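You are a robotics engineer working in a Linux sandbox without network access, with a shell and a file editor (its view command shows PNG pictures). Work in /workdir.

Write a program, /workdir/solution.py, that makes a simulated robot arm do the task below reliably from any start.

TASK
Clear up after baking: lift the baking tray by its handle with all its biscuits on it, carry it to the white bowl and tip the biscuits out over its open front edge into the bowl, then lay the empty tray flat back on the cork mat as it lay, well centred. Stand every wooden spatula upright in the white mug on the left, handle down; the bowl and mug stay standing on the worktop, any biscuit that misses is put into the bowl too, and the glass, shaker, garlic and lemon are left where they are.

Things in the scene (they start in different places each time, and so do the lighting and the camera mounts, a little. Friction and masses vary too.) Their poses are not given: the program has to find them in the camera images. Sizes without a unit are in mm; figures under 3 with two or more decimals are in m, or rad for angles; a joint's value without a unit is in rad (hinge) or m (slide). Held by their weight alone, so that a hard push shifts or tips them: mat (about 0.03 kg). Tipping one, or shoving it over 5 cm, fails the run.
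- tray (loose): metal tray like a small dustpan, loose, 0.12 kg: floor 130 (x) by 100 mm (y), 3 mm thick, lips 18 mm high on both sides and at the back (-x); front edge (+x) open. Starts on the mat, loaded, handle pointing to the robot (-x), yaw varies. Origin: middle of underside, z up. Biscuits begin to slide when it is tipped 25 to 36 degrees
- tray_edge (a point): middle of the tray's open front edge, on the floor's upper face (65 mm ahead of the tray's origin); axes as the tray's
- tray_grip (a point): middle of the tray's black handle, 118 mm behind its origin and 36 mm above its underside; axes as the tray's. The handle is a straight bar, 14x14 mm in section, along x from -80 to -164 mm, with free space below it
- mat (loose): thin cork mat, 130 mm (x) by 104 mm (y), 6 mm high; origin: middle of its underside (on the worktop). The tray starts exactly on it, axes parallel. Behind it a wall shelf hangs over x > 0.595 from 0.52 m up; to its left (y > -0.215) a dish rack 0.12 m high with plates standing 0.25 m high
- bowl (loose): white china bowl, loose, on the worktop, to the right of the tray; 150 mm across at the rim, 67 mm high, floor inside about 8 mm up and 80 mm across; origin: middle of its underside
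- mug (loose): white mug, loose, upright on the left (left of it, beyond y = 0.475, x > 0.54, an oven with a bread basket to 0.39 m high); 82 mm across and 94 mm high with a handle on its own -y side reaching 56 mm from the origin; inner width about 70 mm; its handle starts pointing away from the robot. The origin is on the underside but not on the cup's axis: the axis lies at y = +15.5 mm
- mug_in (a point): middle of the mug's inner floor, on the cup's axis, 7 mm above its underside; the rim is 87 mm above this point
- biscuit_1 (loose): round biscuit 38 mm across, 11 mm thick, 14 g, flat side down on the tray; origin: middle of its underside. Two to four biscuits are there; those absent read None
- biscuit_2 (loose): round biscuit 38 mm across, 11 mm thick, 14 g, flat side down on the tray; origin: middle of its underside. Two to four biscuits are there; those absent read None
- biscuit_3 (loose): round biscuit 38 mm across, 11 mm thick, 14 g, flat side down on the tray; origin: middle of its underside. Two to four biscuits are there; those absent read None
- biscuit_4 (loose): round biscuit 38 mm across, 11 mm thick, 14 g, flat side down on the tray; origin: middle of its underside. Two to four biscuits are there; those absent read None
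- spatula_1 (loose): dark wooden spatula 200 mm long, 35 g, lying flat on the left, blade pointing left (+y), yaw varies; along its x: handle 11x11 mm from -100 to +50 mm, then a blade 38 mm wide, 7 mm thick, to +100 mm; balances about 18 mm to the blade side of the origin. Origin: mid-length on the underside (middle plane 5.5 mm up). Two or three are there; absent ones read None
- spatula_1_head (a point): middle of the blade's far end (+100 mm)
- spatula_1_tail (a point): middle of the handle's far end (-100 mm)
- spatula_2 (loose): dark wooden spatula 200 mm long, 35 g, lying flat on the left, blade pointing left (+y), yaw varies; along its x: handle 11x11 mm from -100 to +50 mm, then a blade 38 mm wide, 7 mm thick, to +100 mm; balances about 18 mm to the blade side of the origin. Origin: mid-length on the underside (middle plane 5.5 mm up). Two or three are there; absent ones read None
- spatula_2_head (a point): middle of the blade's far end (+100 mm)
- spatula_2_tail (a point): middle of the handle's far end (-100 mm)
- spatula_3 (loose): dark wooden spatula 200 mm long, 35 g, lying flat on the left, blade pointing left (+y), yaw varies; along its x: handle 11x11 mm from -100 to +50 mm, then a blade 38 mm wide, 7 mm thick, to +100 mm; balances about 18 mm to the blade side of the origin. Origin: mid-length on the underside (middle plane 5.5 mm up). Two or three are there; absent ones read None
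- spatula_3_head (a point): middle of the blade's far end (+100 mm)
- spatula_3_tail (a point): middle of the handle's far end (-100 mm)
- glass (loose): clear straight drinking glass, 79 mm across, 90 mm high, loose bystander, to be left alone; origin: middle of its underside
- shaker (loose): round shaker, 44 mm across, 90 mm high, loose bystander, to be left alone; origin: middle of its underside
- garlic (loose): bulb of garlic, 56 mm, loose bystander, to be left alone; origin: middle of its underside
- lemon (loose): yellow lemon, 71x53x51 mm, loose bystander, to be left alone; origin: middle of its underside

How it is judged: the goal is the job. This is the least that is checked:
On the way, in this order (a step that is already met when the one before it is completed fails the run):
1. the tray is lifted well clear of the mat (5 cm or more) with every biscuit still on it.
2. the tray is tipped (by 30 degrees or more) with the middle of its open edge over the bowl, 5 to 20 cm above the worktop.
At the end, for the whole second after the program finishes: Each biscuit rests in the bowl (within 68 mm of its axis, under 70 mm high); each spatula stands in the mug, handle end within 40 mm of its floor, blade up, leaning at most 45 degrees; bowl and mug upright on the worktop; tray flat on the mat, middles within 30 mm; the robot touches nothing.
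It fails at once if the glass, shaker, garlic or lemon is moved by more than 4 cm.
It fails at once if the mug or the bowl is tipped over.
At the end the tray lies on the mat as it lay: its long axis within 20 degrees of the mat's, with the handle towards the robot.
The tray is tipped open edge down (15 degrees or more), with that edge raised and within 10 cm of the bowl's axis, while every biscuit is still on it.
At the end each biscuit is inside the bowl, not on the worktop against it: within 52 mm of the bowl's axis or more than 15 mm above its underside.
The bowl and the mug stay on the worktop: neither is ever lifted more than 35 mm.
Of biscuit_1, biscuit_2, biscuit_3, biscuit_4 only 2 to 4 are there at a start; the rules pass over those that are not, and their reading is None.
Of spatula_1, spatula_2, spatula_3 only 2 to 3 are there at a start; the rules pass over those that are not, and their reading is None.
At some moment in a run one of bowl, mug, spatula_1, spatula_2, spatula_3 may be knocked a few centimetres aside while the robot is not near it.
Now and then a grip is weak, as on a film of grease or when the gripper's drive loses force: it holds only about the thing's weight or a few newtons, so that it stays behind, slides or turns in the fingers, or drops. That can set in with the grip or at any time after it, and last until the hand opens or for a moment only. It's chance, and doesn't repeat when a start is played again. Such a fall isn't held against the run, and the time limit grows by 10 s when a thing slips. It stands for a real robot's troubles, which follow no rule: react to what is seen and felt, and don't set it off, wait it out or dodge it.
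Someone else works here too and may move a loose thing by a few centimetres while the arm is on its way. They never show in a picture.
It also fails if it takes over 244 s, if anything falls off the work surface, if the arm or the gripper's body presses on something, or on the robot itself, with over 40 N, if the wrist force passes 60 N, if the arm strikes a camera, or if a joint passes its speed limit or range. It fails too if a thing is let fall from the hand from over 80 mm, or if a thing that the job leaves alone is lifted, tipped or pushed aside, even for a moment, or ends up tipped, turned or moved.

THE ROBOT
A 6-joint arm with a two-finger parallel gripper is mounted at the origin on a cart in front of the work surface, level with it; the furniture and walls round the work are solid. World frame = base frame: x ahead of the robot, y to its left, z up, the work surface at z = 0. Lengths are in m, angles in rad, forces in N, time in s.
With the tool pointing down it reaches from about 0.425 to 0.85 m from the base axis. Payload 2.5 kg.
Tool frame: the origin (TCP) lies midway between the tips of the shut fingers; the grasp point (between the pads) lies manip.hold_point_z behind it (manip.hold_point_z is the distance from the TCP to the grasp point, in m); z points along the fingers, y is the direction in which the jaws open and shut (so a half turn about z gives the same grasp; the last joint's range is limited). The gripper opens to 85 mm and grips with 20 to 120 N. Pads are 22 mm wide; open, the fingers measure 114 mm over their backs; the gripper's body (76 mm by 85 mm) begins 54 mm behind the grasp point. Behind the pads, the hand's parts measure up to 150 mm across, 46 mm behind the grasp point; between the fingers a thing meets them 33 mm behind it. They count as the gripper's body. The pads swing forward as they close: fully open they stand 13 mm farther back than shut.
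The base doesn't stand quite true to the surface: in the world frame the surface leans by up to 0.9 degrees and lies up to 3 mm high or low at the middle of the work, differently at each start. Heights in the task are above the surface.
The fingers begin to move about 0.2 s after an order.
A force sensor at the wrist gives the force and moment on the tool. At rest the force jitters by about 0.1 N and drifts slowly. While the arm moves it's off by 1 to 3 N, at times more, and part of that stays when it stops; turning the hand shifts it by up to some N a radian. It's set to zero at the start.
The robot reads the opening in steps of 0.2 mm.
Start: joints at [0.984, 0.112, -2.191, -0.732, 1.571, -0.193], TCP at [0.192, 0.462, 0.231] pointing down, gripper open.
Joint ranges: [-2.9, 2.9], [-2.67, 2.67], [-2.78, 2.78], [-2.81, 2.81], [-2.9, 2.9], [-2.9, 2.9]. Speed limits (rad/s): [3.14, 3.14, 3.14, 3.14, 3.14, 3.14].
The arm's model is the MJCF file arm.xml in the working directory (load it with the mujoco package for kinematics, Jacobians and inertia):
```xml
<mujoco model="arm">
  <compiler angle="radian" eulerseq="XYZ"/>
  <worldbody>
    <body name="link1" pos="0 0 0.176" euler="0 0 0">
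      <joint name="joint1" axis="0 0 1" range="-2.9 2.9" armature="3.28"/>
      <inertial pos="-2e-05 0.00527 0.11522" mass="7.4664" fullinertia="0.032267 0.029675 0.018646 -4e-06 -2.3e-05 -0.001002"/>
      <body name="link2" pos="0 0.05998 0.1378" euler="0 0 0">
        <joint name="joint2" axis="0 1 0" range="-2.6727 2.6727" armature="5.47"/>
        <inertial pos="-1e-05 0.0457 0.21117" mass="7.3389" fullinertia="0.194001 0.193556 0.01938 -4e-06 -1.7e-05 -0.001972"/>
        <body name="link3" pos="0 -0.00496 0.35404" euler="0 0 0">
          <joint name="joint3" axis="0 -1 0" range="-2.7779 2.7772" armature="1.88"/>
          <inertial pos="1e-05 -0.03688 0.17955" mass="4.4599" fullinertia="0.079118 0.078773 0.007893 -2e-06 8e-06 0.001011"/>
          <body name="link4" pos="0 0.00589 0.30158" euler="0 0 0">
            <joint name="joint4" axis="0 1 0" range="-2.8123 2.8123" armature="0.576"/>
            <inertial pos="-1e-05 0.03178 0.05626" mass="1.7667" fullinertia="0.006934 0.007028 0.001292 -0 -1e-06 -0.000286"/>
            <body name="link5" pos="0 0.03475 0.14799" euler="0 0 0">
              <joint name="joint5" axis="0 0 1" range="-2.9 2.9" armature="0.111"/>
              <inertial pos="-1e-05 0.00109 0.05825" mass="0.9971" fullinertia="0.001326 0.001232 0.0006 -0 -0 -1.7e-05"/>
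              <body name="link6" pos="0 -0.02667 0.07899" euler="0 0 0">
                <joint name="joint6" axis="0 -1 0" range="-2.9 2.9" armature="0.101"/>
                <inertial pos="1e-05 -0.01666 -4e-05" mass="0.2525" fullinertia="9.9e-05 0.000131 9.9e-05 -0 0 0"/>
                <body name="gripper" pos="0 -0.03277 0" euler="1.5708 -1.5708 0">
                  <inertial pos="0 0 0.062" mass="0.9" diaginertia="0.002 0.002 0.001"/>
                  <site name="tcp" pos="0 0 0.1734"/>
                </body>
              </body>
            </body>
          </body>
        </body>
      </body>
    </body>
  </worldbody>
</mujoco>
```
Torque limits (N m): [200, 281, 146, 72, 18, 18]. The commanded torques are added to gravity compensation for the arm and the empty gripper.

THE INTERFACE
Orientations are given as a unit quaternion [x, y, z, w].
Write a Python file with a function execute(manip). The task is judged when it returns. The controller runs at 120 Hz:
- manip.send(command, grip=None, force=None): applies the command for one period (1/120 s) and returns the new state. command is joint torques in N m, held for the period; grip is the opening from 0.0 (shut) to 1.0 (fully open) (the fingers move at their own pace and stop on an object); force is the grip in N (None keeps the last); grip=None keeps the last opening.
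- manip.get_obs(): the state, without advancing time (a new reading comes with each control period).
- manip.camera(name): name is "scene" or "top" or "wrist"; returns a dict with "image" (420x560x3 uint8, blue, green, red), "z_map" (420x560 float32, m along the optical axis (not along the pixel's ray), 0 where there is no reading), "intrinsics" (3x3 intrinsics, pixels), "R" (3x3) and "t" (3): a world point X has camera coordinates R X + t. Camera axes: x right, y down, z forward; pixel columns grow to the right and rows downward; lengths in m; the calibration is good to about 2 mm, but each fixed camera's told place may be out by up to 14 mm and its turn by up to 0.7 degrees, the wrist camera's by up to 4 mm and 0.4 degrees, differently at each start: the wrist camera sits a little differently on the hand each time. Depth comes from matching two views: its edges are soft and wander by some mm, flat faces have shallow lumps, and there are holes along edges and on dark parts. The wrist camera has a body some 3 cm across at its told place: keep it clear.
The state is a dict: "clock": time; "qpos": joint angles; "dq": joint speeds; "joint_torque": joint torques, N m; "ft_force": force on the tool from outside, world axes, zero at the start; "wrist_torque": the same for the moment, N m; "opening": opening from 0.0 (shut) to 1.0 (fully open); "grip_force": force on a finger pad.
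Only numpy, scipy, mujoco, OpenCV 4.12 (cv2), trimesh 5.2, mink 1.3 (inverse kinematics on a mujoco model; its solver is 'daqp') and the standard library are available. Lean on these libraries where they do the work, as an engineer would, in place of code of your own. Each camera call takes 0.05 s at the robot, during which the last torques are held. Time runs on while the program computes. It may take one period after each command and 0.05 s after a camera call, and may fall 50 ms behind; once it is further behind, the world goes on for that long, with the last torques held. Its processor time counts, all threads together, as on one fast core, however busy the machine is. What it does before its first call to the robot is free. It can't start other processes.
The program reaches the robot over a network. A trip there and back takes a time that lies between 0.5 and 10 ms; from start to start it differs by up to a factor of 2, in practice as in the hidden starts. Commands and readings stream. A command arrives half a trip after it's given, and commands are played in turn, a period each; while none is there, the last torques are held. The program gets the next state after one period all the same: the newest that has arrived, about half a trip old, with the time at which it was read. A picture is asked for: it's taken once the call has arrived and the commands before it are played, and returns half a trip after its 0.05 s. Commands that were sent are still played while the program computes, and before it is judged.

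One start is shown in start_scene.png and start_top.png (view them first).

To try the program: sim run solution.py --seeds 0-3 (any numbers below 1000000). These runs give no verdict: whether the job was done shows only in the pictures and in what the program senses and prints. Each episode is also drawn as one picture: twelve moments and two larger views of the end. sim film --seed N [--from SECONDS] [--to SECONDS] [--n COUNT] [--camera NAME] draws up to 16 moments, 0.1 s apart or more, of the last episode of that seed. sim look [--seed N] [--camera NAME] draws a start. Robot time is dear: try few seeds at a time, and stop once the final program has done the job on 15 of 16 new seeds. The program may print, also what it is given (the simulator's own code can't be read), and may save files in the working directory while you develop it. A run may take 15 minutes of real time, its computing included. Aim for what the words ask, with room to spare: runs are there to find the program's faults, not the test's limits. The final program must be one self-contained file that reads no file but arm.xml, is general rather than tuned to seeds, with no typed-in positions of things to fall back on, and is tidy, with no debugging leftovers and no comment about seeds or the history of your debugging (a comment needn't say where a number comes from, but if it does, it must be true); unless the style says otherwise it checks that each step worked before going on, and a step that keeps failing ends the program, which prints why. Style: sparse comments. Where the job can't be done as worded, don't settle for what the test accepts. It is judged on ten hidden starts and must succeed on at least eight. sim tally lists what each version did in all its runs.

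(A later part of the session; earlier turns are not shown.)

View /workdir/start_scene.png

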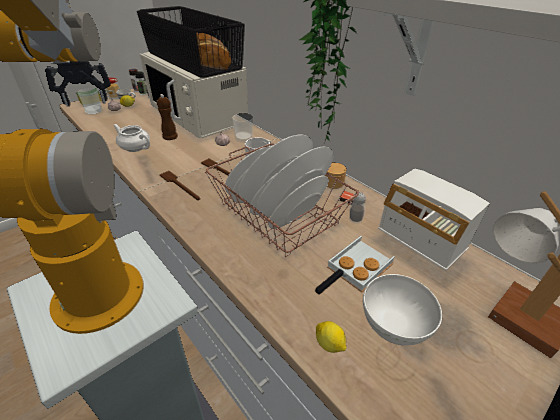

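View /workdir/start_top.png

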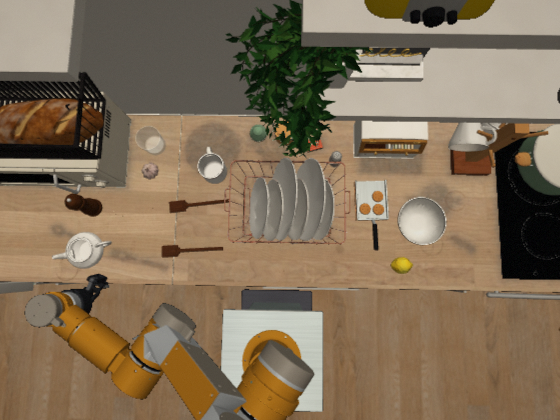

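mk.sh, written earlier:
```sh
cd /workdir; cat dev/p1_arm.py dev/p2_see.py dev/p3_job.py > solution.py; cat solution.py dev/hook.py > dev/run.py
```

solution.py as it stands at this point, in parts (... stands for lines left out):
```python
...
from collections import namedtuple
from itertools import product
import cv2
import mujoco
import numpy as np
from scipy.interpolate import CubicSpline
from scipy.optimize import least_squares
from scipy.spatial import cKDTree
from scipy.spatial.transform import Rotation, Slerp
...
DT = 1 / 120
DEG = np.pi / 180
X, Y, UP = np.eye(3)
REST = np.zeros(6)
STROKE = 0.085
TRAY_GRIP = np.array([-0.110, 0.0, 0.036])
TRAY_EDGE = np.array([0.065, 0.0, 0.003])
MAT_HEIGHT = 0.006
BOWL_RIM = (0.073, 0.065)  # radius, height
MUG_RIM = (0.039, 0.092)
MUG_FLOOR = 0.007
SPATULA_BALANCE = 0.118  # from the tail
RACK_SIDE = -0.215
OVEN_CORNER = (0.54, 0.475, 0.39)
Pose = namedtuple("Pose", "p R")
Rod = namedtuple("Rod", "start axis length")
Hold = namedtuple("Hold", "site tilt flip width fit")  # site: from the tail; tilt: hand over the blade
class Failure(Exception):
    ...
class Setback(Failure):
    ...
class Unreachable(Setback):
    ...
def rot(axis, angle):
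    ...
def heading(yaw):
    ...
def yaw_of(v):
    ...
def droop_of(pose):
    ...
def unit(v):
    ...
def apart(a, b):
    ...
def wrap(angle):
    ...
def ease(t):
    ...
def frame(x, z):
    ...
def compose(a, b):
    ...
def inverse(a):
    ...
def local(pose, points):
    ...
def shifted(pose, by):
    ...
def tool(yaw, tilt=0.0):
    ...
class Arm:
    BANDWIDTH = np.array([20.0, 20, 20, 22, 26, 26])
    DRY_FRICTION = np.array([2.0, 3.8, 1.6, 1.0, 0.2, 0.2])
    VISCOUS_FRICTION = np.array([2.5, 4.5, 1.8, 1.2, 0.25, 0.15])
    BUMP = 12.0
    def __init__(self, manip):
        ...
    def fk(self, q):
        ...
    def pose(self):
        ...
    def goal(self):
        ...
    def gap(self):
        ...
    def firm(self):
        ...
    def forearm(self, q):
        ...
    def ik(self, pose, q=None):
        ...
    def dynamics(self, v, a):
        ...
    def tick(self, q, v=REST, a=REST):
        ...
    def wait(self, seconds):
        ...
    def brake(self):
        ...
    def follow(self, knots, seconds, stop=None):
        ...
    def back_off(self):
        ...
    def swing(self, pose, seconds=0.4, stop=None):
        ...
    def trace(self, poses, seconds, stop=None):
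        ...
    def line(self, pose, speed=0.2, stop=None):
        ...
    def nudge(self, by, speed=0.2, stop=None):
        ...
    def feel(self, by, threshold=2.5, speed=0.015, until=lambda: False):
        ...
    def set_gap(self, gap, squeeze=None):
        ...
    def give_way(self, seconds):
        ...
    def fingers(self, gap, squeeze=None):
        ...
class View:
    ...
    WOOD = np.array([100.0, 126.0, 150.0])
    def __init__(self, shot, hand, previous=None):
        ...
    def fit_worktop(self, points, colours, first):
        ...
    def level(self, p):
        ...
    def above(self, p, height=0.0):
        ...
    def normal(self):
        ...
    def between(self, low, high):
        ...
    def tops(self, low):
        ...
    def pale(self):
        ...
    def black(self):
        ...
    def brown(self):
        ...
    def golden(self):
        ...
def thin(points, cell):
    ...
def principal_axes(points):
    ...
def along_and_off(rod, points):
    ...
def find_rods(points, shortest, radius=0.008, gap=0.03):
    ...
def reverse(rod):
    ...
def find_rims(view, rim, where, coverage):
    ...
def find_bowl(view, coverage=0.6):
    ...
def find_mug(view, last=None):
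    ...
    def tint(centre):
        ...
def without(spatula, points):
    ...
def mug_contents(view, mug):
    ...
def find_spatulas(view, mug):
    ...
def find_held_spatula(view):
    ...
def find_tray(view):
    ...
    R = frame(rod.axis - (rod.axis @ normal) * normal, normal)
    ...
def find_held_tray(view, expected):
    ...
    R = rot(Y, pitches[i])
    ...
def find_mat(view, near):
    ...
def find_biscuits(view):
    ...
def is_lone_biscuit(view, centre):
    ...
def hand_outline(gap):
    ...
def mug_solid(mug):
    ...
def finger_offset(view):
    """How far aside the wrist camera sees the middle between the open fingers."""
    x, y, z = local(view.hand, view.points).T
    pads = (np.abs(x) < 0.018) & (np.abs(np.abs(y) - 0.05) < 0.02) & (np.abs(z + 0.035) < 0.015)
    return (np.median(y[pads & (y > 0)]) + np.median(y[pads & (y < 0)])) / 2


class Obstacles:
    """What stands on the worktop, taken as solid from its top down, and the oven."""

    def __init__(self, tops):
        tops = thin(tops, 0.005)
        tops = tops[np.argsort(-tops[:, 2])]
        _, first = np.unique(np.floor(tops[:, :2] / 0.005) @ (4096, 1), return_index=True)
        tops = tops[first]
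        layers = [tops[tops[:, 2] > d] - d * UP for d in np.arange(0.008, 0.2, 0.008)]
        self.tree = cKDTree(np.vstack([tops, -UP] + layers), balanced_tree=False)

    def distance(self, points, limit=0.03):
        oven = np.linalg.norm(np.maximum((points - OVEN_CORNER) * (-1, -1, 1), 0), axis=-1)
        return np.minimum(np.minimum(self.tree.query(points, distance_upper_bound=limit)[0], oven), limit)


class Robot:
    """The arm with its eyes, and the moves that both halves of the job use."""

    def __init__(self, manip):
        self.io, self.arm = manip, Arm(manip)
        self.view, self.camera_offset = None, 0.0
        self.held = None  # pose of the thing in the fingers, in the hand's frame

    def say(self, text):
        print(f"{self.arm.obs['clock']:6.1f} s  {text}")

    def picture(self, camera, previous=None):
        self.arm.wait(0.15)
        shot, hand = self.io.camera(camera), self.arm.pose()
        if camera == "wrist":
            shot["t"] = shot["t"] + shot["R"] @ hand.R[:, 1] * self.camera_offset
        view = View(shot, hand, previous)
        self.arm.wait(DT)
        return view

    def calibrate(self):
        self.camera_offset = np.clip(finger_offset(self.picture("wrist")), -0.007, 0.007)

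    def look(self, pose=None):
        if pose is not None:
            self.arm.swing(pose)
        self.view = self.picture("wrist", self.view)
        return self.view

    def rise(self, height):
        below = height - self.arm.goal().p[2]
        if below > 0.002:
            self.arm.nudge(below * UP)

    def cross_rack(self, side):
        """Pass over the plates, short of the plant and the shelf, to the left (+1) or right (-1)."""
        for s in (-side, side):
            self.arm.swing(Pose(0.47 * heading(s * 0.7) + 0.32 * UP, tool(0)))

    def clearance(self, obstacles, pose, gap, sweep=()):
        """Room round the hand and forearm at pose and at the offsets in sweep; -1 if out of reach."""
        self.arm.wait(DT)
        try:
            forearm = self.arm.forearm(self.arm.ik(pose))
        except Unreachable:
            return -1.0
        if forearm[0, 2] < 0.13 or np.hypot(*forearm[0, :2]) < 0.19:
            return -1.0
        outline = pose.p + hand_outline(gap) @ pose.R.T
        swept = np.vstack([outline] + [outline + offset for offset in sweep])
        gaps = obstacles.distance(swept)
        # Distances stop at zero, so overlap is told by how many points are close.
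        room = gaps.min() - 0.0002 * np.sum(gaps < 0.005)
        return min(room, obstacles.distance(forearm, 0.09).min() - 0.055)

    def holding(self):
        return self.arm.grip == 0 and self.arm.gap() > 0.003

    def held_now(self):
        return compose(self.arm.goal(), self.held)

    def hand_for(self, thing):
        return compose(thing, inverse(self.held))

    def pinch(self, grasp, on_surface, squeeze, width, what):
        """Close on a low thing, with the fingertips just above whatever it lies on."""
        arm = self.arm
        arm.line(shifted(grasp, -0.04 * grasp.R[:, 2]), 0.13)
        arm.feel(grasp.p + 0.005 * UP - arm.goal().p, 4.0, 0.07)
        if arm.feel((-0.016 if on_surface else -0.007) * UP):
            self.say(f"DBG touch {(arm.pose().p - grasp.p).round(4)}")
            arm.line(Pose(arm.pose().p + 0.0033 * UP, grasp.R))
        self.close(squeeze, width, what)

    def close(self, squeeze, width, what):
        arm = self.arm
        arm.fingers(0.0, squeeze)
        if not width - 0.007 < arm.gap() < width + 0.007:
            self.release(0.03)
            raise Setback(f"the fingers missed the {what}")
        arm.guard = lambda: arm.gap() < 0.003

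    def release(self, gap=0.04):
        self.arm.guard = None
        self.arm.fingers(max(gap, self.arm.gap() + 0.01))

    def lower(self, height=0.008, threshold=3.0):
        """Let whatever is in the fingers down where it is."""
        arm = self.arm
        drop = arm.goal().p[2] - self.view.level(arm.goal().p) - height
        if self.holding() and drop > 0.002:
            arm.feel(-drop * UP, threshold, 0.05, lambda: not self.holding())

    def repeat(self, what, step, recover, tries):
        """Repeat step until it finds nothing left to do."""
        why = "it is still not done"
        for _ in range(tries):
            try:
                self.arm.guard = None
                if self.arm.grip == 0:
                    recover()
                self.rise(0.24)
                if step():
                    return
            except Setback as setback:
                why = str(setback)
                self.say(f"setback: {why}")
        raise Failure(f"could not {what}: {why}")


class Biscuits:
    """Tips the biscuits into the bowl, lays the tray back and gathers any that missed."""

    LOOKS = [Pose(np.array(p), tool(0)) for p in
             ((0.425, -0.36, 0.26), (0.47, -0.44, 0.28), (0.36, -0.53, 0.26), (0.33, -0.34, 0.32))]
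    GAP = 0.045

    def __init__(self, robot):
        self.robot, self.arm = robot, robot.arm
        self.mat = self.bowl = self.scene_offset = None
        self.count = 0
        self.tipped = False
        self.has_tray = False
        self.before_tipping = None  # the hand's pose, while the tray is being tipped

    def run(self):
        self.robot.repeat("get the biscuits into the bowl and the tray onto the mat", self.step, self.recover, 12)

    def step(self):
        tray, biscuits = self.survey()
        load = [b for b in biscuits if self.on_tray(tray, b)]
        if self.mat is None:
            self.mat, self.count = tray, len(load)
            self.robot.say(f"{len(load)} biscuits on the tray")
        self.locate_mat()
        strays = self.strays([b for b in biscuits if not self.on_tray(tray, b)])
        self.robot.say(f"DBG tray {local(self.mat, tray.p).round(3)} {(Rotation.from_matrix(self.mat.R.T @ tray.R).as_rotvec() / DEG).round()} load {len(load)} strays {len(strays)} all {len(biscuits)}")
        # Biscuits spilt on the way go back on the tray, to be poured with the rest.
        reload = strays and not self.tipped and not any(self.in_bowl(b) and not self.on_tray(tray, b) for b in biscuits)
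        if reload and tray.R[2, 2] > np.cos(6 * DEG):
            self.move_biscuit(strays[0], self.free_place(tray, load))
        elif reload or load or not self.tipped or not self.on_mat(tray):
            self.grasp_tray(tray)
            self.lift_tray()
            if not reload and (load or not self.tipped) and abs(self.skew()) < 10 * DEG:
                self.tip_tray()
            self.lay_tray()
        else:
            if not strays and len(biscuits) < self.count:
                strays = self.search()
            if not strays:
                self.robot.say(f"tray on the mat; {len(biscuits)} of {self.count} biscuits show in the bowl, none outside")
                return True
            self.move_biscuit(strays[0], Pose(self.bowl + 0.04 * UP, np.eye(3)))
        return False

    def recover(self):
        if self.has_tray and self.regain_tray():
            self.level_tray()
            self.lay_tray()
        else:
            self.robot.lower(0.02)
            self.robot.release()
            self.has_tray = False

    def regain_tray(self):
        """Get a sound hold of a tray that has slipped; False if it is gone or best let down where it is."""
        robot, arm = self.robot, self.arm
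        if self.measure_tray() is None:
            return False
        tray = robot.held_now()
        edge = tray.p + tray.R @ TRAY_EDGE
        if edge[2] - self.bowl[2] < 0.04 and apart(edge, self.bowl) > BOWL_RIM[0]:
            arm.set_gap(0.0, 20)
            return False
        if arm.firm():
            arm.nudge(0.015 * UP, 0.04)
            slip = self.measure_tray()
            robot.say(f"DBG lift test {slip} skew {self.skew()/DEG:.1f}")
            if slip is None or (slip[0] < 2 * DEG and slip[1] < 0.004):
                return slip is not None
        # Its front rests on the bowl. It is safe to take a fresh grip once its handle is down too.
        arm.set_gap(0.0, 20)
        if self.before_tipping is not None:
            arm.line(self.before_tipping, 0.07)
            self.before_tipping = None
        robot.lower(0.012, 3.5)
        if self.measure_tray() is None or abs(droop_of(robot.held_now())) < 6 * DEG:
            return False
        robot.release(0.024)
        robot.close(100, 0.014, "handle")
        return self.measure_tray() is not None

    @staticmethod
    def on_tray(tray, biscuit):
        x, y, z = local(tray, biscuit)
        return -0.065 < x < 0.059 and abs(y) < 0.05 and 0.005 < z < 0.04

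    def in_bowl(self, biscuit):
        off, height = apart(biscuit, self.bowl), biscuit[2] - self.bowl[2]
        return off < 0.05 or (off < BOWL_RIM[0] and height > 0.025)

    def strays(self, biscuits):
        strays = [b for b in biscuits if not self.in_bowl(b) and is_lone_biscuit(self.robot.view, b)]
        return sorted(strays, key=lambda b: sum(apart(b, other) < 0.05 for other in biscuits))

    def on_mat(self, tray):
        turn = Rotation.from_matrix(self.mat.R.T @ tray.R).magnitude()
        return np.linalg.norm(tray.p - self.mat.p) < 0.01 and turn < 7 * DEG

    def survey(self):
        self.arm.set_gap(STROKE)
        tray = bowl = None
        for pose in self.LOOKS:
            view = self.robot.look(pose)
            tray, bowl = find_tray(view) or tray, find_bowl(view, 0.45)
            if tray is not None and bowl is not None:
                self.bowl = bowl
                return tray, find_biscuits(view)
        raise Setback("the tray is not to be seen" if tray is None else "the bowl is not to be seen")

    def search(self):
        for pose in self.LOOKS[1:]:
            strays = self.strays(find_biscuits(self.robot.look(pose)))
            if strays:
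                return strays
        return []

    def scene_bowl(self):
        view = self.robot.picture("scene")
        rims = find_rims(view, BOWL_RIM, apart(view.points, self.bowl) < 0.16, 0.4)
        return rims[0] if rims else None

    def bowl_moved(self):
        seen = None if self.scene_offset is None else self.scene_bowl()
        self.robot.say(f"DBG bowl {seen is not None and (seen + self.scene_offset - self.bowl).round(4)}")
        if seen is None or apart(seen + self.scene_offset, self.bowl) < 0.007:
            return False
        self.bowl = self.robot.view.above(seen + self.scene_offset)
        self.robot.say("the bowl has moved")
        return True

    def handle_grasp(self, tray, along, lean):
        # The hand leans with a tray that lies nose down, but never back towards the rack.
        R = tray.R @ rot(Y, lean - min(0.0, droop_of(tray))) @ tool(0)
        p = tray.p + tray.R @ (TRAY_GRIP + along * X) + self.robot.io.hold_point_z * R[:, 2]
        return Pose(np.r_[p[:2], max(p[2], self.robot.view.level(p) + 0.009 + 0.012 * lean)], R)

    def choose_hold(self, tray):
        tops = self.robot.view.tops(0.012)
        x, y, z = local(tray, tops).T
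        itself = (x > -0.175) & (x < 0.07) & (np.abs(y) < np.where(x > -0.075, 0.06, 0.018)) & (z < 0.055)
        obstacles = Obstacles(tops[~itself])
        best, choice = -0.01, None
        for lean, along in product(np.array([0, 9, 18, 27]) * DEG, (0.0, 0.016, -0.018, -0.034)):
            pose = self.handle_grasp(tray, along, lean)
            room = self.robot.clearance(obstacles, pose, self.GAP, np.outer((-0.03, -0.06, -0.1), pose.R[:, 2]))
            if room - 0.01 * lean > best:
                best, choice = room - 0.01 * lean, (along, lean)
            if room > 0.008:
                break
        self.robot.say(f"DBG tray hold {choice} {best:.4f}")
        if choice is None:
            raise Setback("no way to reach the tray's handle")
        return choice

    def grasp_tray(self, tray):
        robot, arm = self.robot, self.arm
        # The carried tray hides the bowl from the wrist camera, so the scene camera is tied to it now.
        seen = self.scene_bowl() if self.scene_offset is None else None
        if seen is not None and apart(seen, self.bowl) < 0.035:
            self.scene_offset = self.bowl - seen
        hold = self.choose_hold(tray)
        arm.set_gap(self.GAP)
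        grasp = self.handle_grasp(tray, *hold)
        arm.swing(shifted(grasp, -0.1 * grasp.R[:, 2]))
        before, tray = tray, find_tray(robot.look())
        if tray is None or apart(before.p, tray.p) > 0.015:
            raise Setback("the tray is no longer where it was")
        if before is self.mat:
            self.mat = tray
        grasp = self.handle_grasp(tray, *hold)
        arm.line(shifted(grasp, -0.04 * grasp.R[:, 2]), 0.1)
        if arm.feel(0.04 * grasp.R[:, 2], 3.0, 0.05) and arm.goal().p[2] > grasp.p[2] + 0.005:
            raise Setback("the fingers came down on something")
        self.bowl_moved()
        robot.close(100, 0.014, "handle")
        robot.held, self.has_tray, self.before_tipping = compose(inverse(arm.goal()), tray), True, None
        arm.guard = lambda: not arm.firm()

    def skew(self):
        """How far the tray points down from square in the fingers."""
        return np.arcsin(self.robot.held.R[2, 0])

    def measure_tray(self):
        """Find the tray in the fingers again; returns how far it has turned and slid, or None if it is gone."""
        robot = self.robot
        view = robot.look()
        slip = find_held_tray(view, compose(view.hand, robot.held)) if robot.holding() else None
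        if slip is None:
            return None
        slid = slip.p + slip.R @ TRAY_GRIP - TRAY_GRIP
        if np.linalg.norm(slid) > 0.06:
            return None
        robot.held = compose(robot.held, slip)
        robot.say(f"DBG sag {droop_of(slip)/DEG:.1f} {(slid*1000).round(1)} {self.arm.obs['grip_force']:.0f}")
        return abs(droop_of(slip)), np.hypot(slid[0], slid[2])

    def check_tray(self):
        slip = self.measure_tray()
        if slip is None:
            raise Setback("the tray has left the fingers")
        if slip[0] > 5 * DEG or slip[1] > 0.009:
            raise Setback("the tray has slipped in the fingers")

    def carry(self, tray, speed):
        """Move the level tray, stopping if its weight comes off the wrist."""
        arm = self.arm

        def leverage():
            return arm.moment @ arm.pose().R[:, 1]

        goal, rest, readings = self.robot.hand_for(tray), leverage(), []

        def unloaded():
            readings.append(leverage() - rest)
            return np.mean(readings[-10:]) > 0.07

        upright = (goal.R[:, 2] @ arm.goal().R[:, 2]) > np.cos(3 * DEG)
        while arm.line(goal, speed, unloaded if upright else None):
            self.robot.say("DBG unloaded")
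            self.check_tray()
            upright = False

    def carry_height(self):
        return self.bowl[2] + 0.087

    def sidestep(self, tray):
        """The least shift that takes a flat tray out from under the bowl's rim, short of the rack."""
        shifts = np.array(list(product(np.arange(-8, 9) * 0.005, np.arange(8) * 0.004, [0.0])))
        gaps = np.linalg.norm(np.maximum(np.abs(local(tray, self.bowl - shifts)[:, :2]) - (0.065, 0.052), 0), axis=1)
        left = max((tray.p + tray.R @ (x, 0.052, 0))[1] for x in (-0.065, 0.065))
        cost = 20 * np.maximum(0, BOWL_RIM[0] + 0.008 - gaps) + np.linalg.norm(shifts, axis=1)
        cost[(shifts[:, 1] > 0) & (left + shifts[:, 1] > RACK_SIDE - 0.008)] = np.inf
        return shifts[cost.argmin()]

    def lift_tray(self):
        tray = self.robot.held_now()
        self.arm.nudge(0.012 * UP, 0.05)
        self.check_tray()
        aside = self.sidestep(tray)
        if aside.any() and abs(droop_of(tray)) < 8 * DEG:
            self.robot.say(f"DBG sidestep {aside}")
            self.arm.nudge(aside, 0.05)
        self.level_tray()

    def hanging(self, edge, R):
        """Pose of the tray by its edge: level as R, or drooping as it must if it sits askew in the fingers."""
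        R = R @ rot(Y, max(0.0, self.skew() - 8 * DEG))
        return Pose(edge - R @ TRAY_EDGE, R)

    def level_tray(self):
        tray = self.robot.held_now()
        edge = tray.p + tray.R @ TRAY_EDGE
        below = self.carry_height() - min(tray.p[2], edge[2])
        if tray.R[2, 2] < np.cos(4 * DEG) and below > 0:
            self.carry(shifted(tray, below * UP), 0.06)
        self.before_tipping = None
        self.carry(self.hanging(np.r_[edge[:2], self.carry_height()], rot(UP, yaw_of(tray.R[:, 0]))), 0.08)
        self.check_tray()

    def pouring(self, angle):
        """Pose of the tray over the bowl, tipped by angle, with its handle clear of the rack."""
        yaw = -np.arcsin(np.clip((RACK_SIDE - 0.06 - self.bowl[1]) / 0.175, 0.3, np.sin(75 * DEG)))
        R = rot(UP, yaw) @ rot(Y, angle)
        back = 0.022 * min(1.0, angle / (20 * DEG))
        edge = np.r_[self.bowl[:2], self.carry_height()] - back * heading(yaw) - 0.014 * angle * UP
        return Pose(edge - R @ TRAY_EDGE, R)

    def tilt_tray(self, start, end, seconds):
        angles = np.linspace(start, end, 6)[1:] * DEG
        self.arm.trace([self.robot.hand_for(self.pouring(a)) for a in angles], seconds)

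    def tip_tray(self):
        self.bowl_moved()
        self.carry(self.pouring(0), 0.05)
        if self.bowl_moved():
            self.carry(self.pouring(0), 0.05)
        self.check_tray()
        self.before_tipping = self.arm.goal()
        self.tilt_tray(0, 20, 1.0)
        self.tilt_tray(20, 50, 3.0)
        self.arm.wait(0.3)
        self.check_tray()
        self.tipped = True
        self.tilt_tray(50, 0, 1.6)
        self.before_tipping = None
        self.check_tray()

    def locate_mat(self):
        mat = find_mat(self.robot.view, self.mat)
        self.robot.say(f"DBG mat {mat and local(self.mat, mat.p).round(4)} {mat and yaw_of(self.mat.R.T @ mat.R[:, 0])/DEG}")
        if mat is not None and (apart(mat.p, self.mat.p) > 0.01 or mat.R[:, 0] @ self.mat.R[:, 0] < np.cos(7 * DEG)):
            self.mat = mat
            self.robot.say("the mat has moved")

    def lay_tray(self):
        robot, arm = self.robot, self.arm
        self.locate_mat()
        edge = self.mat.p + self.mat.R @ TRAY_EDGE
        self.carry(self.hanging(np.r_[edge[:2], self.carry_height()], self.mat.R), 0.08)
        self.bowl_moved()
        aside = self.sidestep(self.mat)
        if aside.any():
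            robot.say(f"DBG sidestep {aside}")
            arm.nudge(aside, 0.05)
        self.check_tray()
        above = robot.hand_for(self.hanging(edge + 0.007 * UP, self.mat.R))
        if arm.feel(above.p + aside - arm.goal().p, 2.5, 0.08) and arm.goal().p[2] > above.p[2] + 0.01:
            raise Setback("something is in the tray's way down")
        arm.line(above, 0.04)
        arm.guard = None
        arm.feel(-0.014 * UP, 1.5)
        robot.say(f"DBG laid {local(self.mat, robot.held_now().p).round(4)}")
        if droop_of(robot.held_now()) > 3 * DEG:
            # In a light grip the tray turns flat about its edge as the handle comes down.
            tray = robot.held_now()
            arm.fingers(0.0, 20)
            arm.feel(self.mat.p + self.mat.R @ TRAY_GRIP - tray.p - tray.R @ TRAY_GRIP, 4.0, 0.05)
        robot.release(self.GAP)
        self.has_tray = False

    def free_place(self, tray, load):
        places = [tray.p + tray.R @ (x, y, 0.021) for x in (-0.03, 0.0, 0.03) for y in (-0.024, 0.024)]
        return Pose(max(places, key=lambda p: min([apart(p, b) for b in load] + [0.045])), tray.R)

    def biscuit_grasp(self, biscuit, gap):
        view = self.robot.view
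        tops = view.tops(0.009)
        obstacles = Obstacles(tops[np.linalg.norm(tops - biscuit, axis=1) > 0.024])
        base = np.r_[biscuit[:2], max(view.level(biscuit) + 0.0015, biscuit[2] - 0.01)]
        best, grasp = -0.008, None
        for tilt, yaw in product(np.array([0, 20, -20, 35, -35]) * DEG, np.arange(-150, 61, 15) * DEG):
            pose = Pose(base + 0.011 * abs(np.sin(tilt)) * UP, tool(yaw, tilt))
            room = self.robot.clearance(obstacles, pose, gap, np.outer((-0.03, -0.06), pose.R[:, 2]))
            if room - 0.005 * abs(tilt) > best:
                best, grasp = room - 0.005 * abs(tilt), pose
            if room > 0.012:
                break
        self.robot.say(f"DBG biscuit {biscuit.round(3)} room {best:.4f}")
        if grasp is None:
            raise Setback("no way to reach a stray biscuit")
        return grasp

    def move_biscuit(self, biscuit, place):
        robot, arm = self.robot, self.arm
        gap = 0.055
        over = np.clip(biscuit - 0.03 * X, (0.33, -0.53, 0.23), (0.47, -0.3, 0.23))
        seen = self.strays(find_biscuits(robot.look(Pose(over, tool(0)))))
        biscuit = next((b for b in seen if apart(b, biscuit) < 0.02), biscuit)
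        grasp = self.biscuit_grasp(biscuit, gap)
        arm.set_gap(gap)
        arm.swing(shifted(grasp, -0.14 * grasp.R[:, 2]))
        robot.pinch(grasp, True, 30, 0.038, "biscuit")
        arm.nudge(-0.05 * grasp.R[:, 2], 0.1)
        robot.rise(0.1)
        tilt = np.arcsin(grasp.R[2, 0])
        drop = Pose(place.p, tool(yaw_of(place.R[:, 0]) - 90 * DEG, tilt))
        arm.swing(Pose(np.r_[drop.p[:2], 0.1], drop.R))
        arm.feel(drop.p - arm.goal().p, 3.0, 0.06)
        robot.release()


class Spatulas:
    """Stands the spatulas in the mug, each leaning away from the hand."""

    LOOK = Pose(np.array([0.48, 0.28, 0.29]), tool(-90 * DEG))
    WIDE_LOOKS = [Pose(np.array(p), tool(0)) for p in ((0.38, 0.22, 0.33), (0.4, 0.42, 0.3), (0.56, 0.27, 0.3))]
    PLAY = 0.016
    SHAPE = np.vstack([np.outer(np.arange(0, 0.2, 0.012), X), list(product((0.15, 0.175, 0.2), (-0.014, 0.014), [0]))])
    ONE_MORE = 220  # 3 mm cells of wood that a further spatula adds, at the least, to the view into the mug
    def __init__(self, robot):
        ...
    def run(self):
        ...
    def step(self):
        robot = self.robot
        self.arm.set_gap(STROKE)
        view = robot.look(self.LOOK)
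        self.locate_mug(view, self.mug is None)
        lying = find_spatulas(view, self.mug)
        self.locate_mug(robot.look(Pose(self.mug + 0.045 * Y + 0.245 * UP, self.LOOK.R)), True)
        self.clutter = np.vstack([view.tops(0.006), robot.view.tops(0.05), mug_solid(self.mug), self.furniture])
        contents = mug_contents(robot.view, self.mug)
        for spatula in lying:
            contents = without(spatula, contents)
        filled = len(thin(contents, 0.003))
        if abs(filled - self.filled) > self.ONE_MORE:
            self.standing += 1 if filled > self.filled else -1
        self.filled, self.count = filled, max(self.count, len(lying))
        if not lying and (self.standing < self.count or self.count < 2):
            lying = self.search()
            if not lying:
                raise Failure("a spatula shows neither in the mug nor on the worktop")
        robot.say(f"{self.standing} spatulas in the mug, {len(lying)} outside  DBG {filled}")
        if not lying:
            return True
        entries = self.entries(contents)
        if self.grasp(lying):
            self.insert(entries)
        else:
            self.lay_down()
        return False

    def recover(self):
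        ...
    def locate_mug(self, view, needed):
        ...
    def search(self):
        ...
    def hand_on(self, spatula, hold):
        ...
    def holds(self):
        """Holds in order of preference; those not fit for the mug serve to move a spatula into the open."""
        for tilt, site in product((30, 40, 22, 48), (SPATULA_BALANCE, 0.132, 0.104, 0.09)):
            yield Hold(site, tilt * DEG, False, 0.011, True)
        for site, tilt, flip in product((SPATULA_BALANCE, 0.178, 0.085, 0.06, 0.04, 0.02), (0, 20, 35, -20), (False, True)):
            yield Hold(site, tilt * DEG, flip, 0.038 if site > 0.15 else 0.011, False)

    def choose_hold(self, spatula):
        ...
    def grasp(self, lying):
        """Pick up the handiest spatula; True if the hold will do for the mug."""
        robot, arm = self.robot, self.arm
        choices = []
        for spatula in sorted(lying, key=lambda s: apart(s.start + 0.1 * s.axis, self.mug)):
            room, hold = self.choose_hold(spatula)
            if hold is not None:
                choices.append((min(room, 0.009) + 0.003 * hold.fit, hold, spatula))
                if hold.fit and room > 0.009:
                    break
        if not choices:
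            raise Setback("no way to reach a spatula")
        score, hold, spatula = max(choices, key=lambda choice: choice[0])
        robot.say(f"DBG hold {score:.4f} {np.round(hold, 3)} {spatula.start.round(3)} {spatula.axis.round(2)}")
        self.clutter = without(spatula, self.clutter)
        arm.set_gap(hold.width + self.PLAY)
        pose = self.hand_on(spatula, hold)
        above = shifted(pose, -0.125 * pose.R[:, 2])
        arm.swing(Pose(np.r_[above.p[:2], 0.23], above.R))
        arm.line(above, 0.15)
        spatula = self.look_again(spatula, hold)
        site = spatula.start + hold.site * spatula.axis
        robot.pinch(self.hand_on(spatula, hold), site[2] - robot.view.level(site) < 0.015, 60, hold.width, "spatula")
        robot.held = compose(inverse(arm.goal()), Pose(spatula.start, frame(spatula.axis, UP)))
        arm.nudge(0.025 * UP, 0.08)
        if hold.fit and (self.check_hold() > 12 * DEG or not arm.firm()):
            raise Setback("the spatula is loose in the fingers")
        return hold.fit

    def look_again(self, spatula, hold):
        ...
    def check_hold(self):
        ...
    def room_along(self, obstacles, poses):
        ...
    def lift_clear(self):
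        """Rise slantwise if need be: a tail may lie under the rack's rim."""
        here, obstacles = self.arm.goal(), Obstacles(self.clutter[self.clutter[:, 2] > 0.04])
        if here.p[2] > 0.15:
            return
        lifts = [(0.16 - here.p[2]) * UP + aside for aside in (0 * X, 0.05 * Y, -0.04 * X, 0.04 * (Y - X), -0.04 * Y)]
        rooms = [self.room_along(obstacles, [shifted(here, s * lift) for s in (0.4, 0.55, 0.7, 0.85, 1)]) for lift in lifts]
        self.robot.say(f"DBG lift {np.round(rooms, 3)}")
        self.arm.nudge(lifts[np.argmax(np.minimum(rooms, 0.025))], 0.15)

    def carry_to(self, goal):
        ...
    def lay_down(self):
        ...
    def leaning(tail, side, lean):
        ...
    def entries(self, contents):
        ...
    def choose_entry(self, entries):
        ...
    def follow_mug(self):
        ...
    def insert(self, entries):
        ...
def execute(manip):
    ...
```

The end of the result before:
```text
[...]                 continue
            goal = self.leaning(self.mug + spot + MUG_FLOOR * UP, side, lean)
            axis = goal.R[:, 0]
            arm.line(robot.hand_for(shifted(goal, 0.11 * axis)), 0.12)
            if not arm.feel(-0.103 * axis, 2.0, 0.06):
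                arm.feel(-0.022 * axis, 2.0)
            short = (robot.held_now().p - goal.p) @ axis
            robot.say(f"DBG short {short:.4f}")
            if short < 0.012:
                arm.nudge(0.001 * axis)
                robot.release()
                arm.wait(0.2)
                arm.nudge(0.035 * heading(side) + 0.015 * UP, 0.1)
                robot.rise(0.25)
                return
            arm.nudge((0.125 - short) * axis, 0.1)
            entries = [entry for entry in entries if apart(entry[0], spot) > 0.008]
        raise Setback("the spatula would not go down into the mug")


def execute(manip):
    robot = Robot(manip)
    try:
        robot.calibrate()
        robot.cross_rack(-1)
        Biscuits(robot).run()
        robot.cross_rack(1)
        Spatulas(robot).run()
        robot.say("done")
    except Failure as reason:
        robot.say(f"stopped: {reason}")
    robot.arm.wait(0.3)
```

```bash
cd /workdir && cp dev/p3_job.py dev/p3_dbg.py && python - <<'E'
import re
f='dev/p3_job.py'
s=open(f).read()
s=s.replace('outside  DBG {filled}")','outside")')
s='\n'.join(l for l in s.split('\n') if 'DBG' not in l and 'dbg = ' not in l)
def rep(a,b):
    global s
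    assert s.count(a)==1,a
    s=s.replace(a,b)
rep('''        reload = strays and not self.tipped and not any(self.in_bowl(b) and not self.on_tray(tray, b) for b in biscuits)
''','''        reload = strays and not self.tipped and not any(self.in_bowl(b) for b in others)
''')
rep('''        strays = self.strays([b for b in biscuits if not self.on_tray(tray, b)])
''','''        others = [b for b in biscuits if not self.on_tray(tray, b)]
        strays = self.strays(others)
''')
rep('''f"tray on the mat; {len(biscuits)} of {self.count} biscuits show in the bowl, none outside"''','''f"tray on the mat, no biscuit outside the bowl, {len(biscuits)} seen in it"''')
rep('''        score, hold, spatula = max(choices''','''        _, hold, spatula = max(choices''')
rep('''    ONE_MORE = 220  # 3 mm cells of wood that a further spatula adds, at the least, to the view into the mug''','''    ONE_MORE = 220  # this many more 3 mm cells of wood in the view into the mug count as a further spatula''')
rep('''        for site, tilt, flip in product((SPATULA_BALANCE, 0.178, 0.085, 0.06, 0.04, 0.02), (0, 20, 35, -20), (False, True)):
''','''        sites = (SPATULA_BALANCE, 0.178, 0.085, 0.06, 0.04, 0.02)
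        for site, tilt, flip in product(sites, (0, 20, 35, -20), (False, True)):
''')
rep('''        rooms = [self.room_along(obstacles, [shifted(here, s * lift) for s in (0.4, 0.55, 0.7, 0.85, 1)]) for lift in lifts]
''','''        shares = np.linspace(0.4, 1, 5)
        rooms = [self.room_along(obstacles, [shifted(here, s * lift) for s in shares]) for lift in lifts]
''')
open(f,'w').write(s)
E
sh dev/mk.sh; awk 'length>120{print FILENAME":"FNR": "length}' solution.py; grep -n -i "dbg\|seed" solution.py; python -m pyflakes solution.py 2>&1 | head; python - <<'E'
import ast,re
src=open('/workdir/solution.py').read()
t=ast.parse(src)
names=set()
for n in ast.walk(t):
    if isinstance(n,(ast.FunctionDef,ast.ClassDef)): names.add(n.name)
    if isinstance(n,ast.Name) and isinstance(n.ctx,ast.Store): names.add(n.id)
    if isinstance(n,ast.Attribute) and isinstance(n.ctx,ast.Store): names.add(n.attr)
    if isinstance(n,ast.alias): names.add(n.asname or n.name)
for n in sorted(names):
    if len(re.findall(r'\b'+n+r'\b',src))<2: print('unused',n)
E
wc solution.py; diff dev/p3_dbg.py dev/p3_job.py | grep -c .
```

```text
unused execute
 1393  7378 61220 solution.py
74
```

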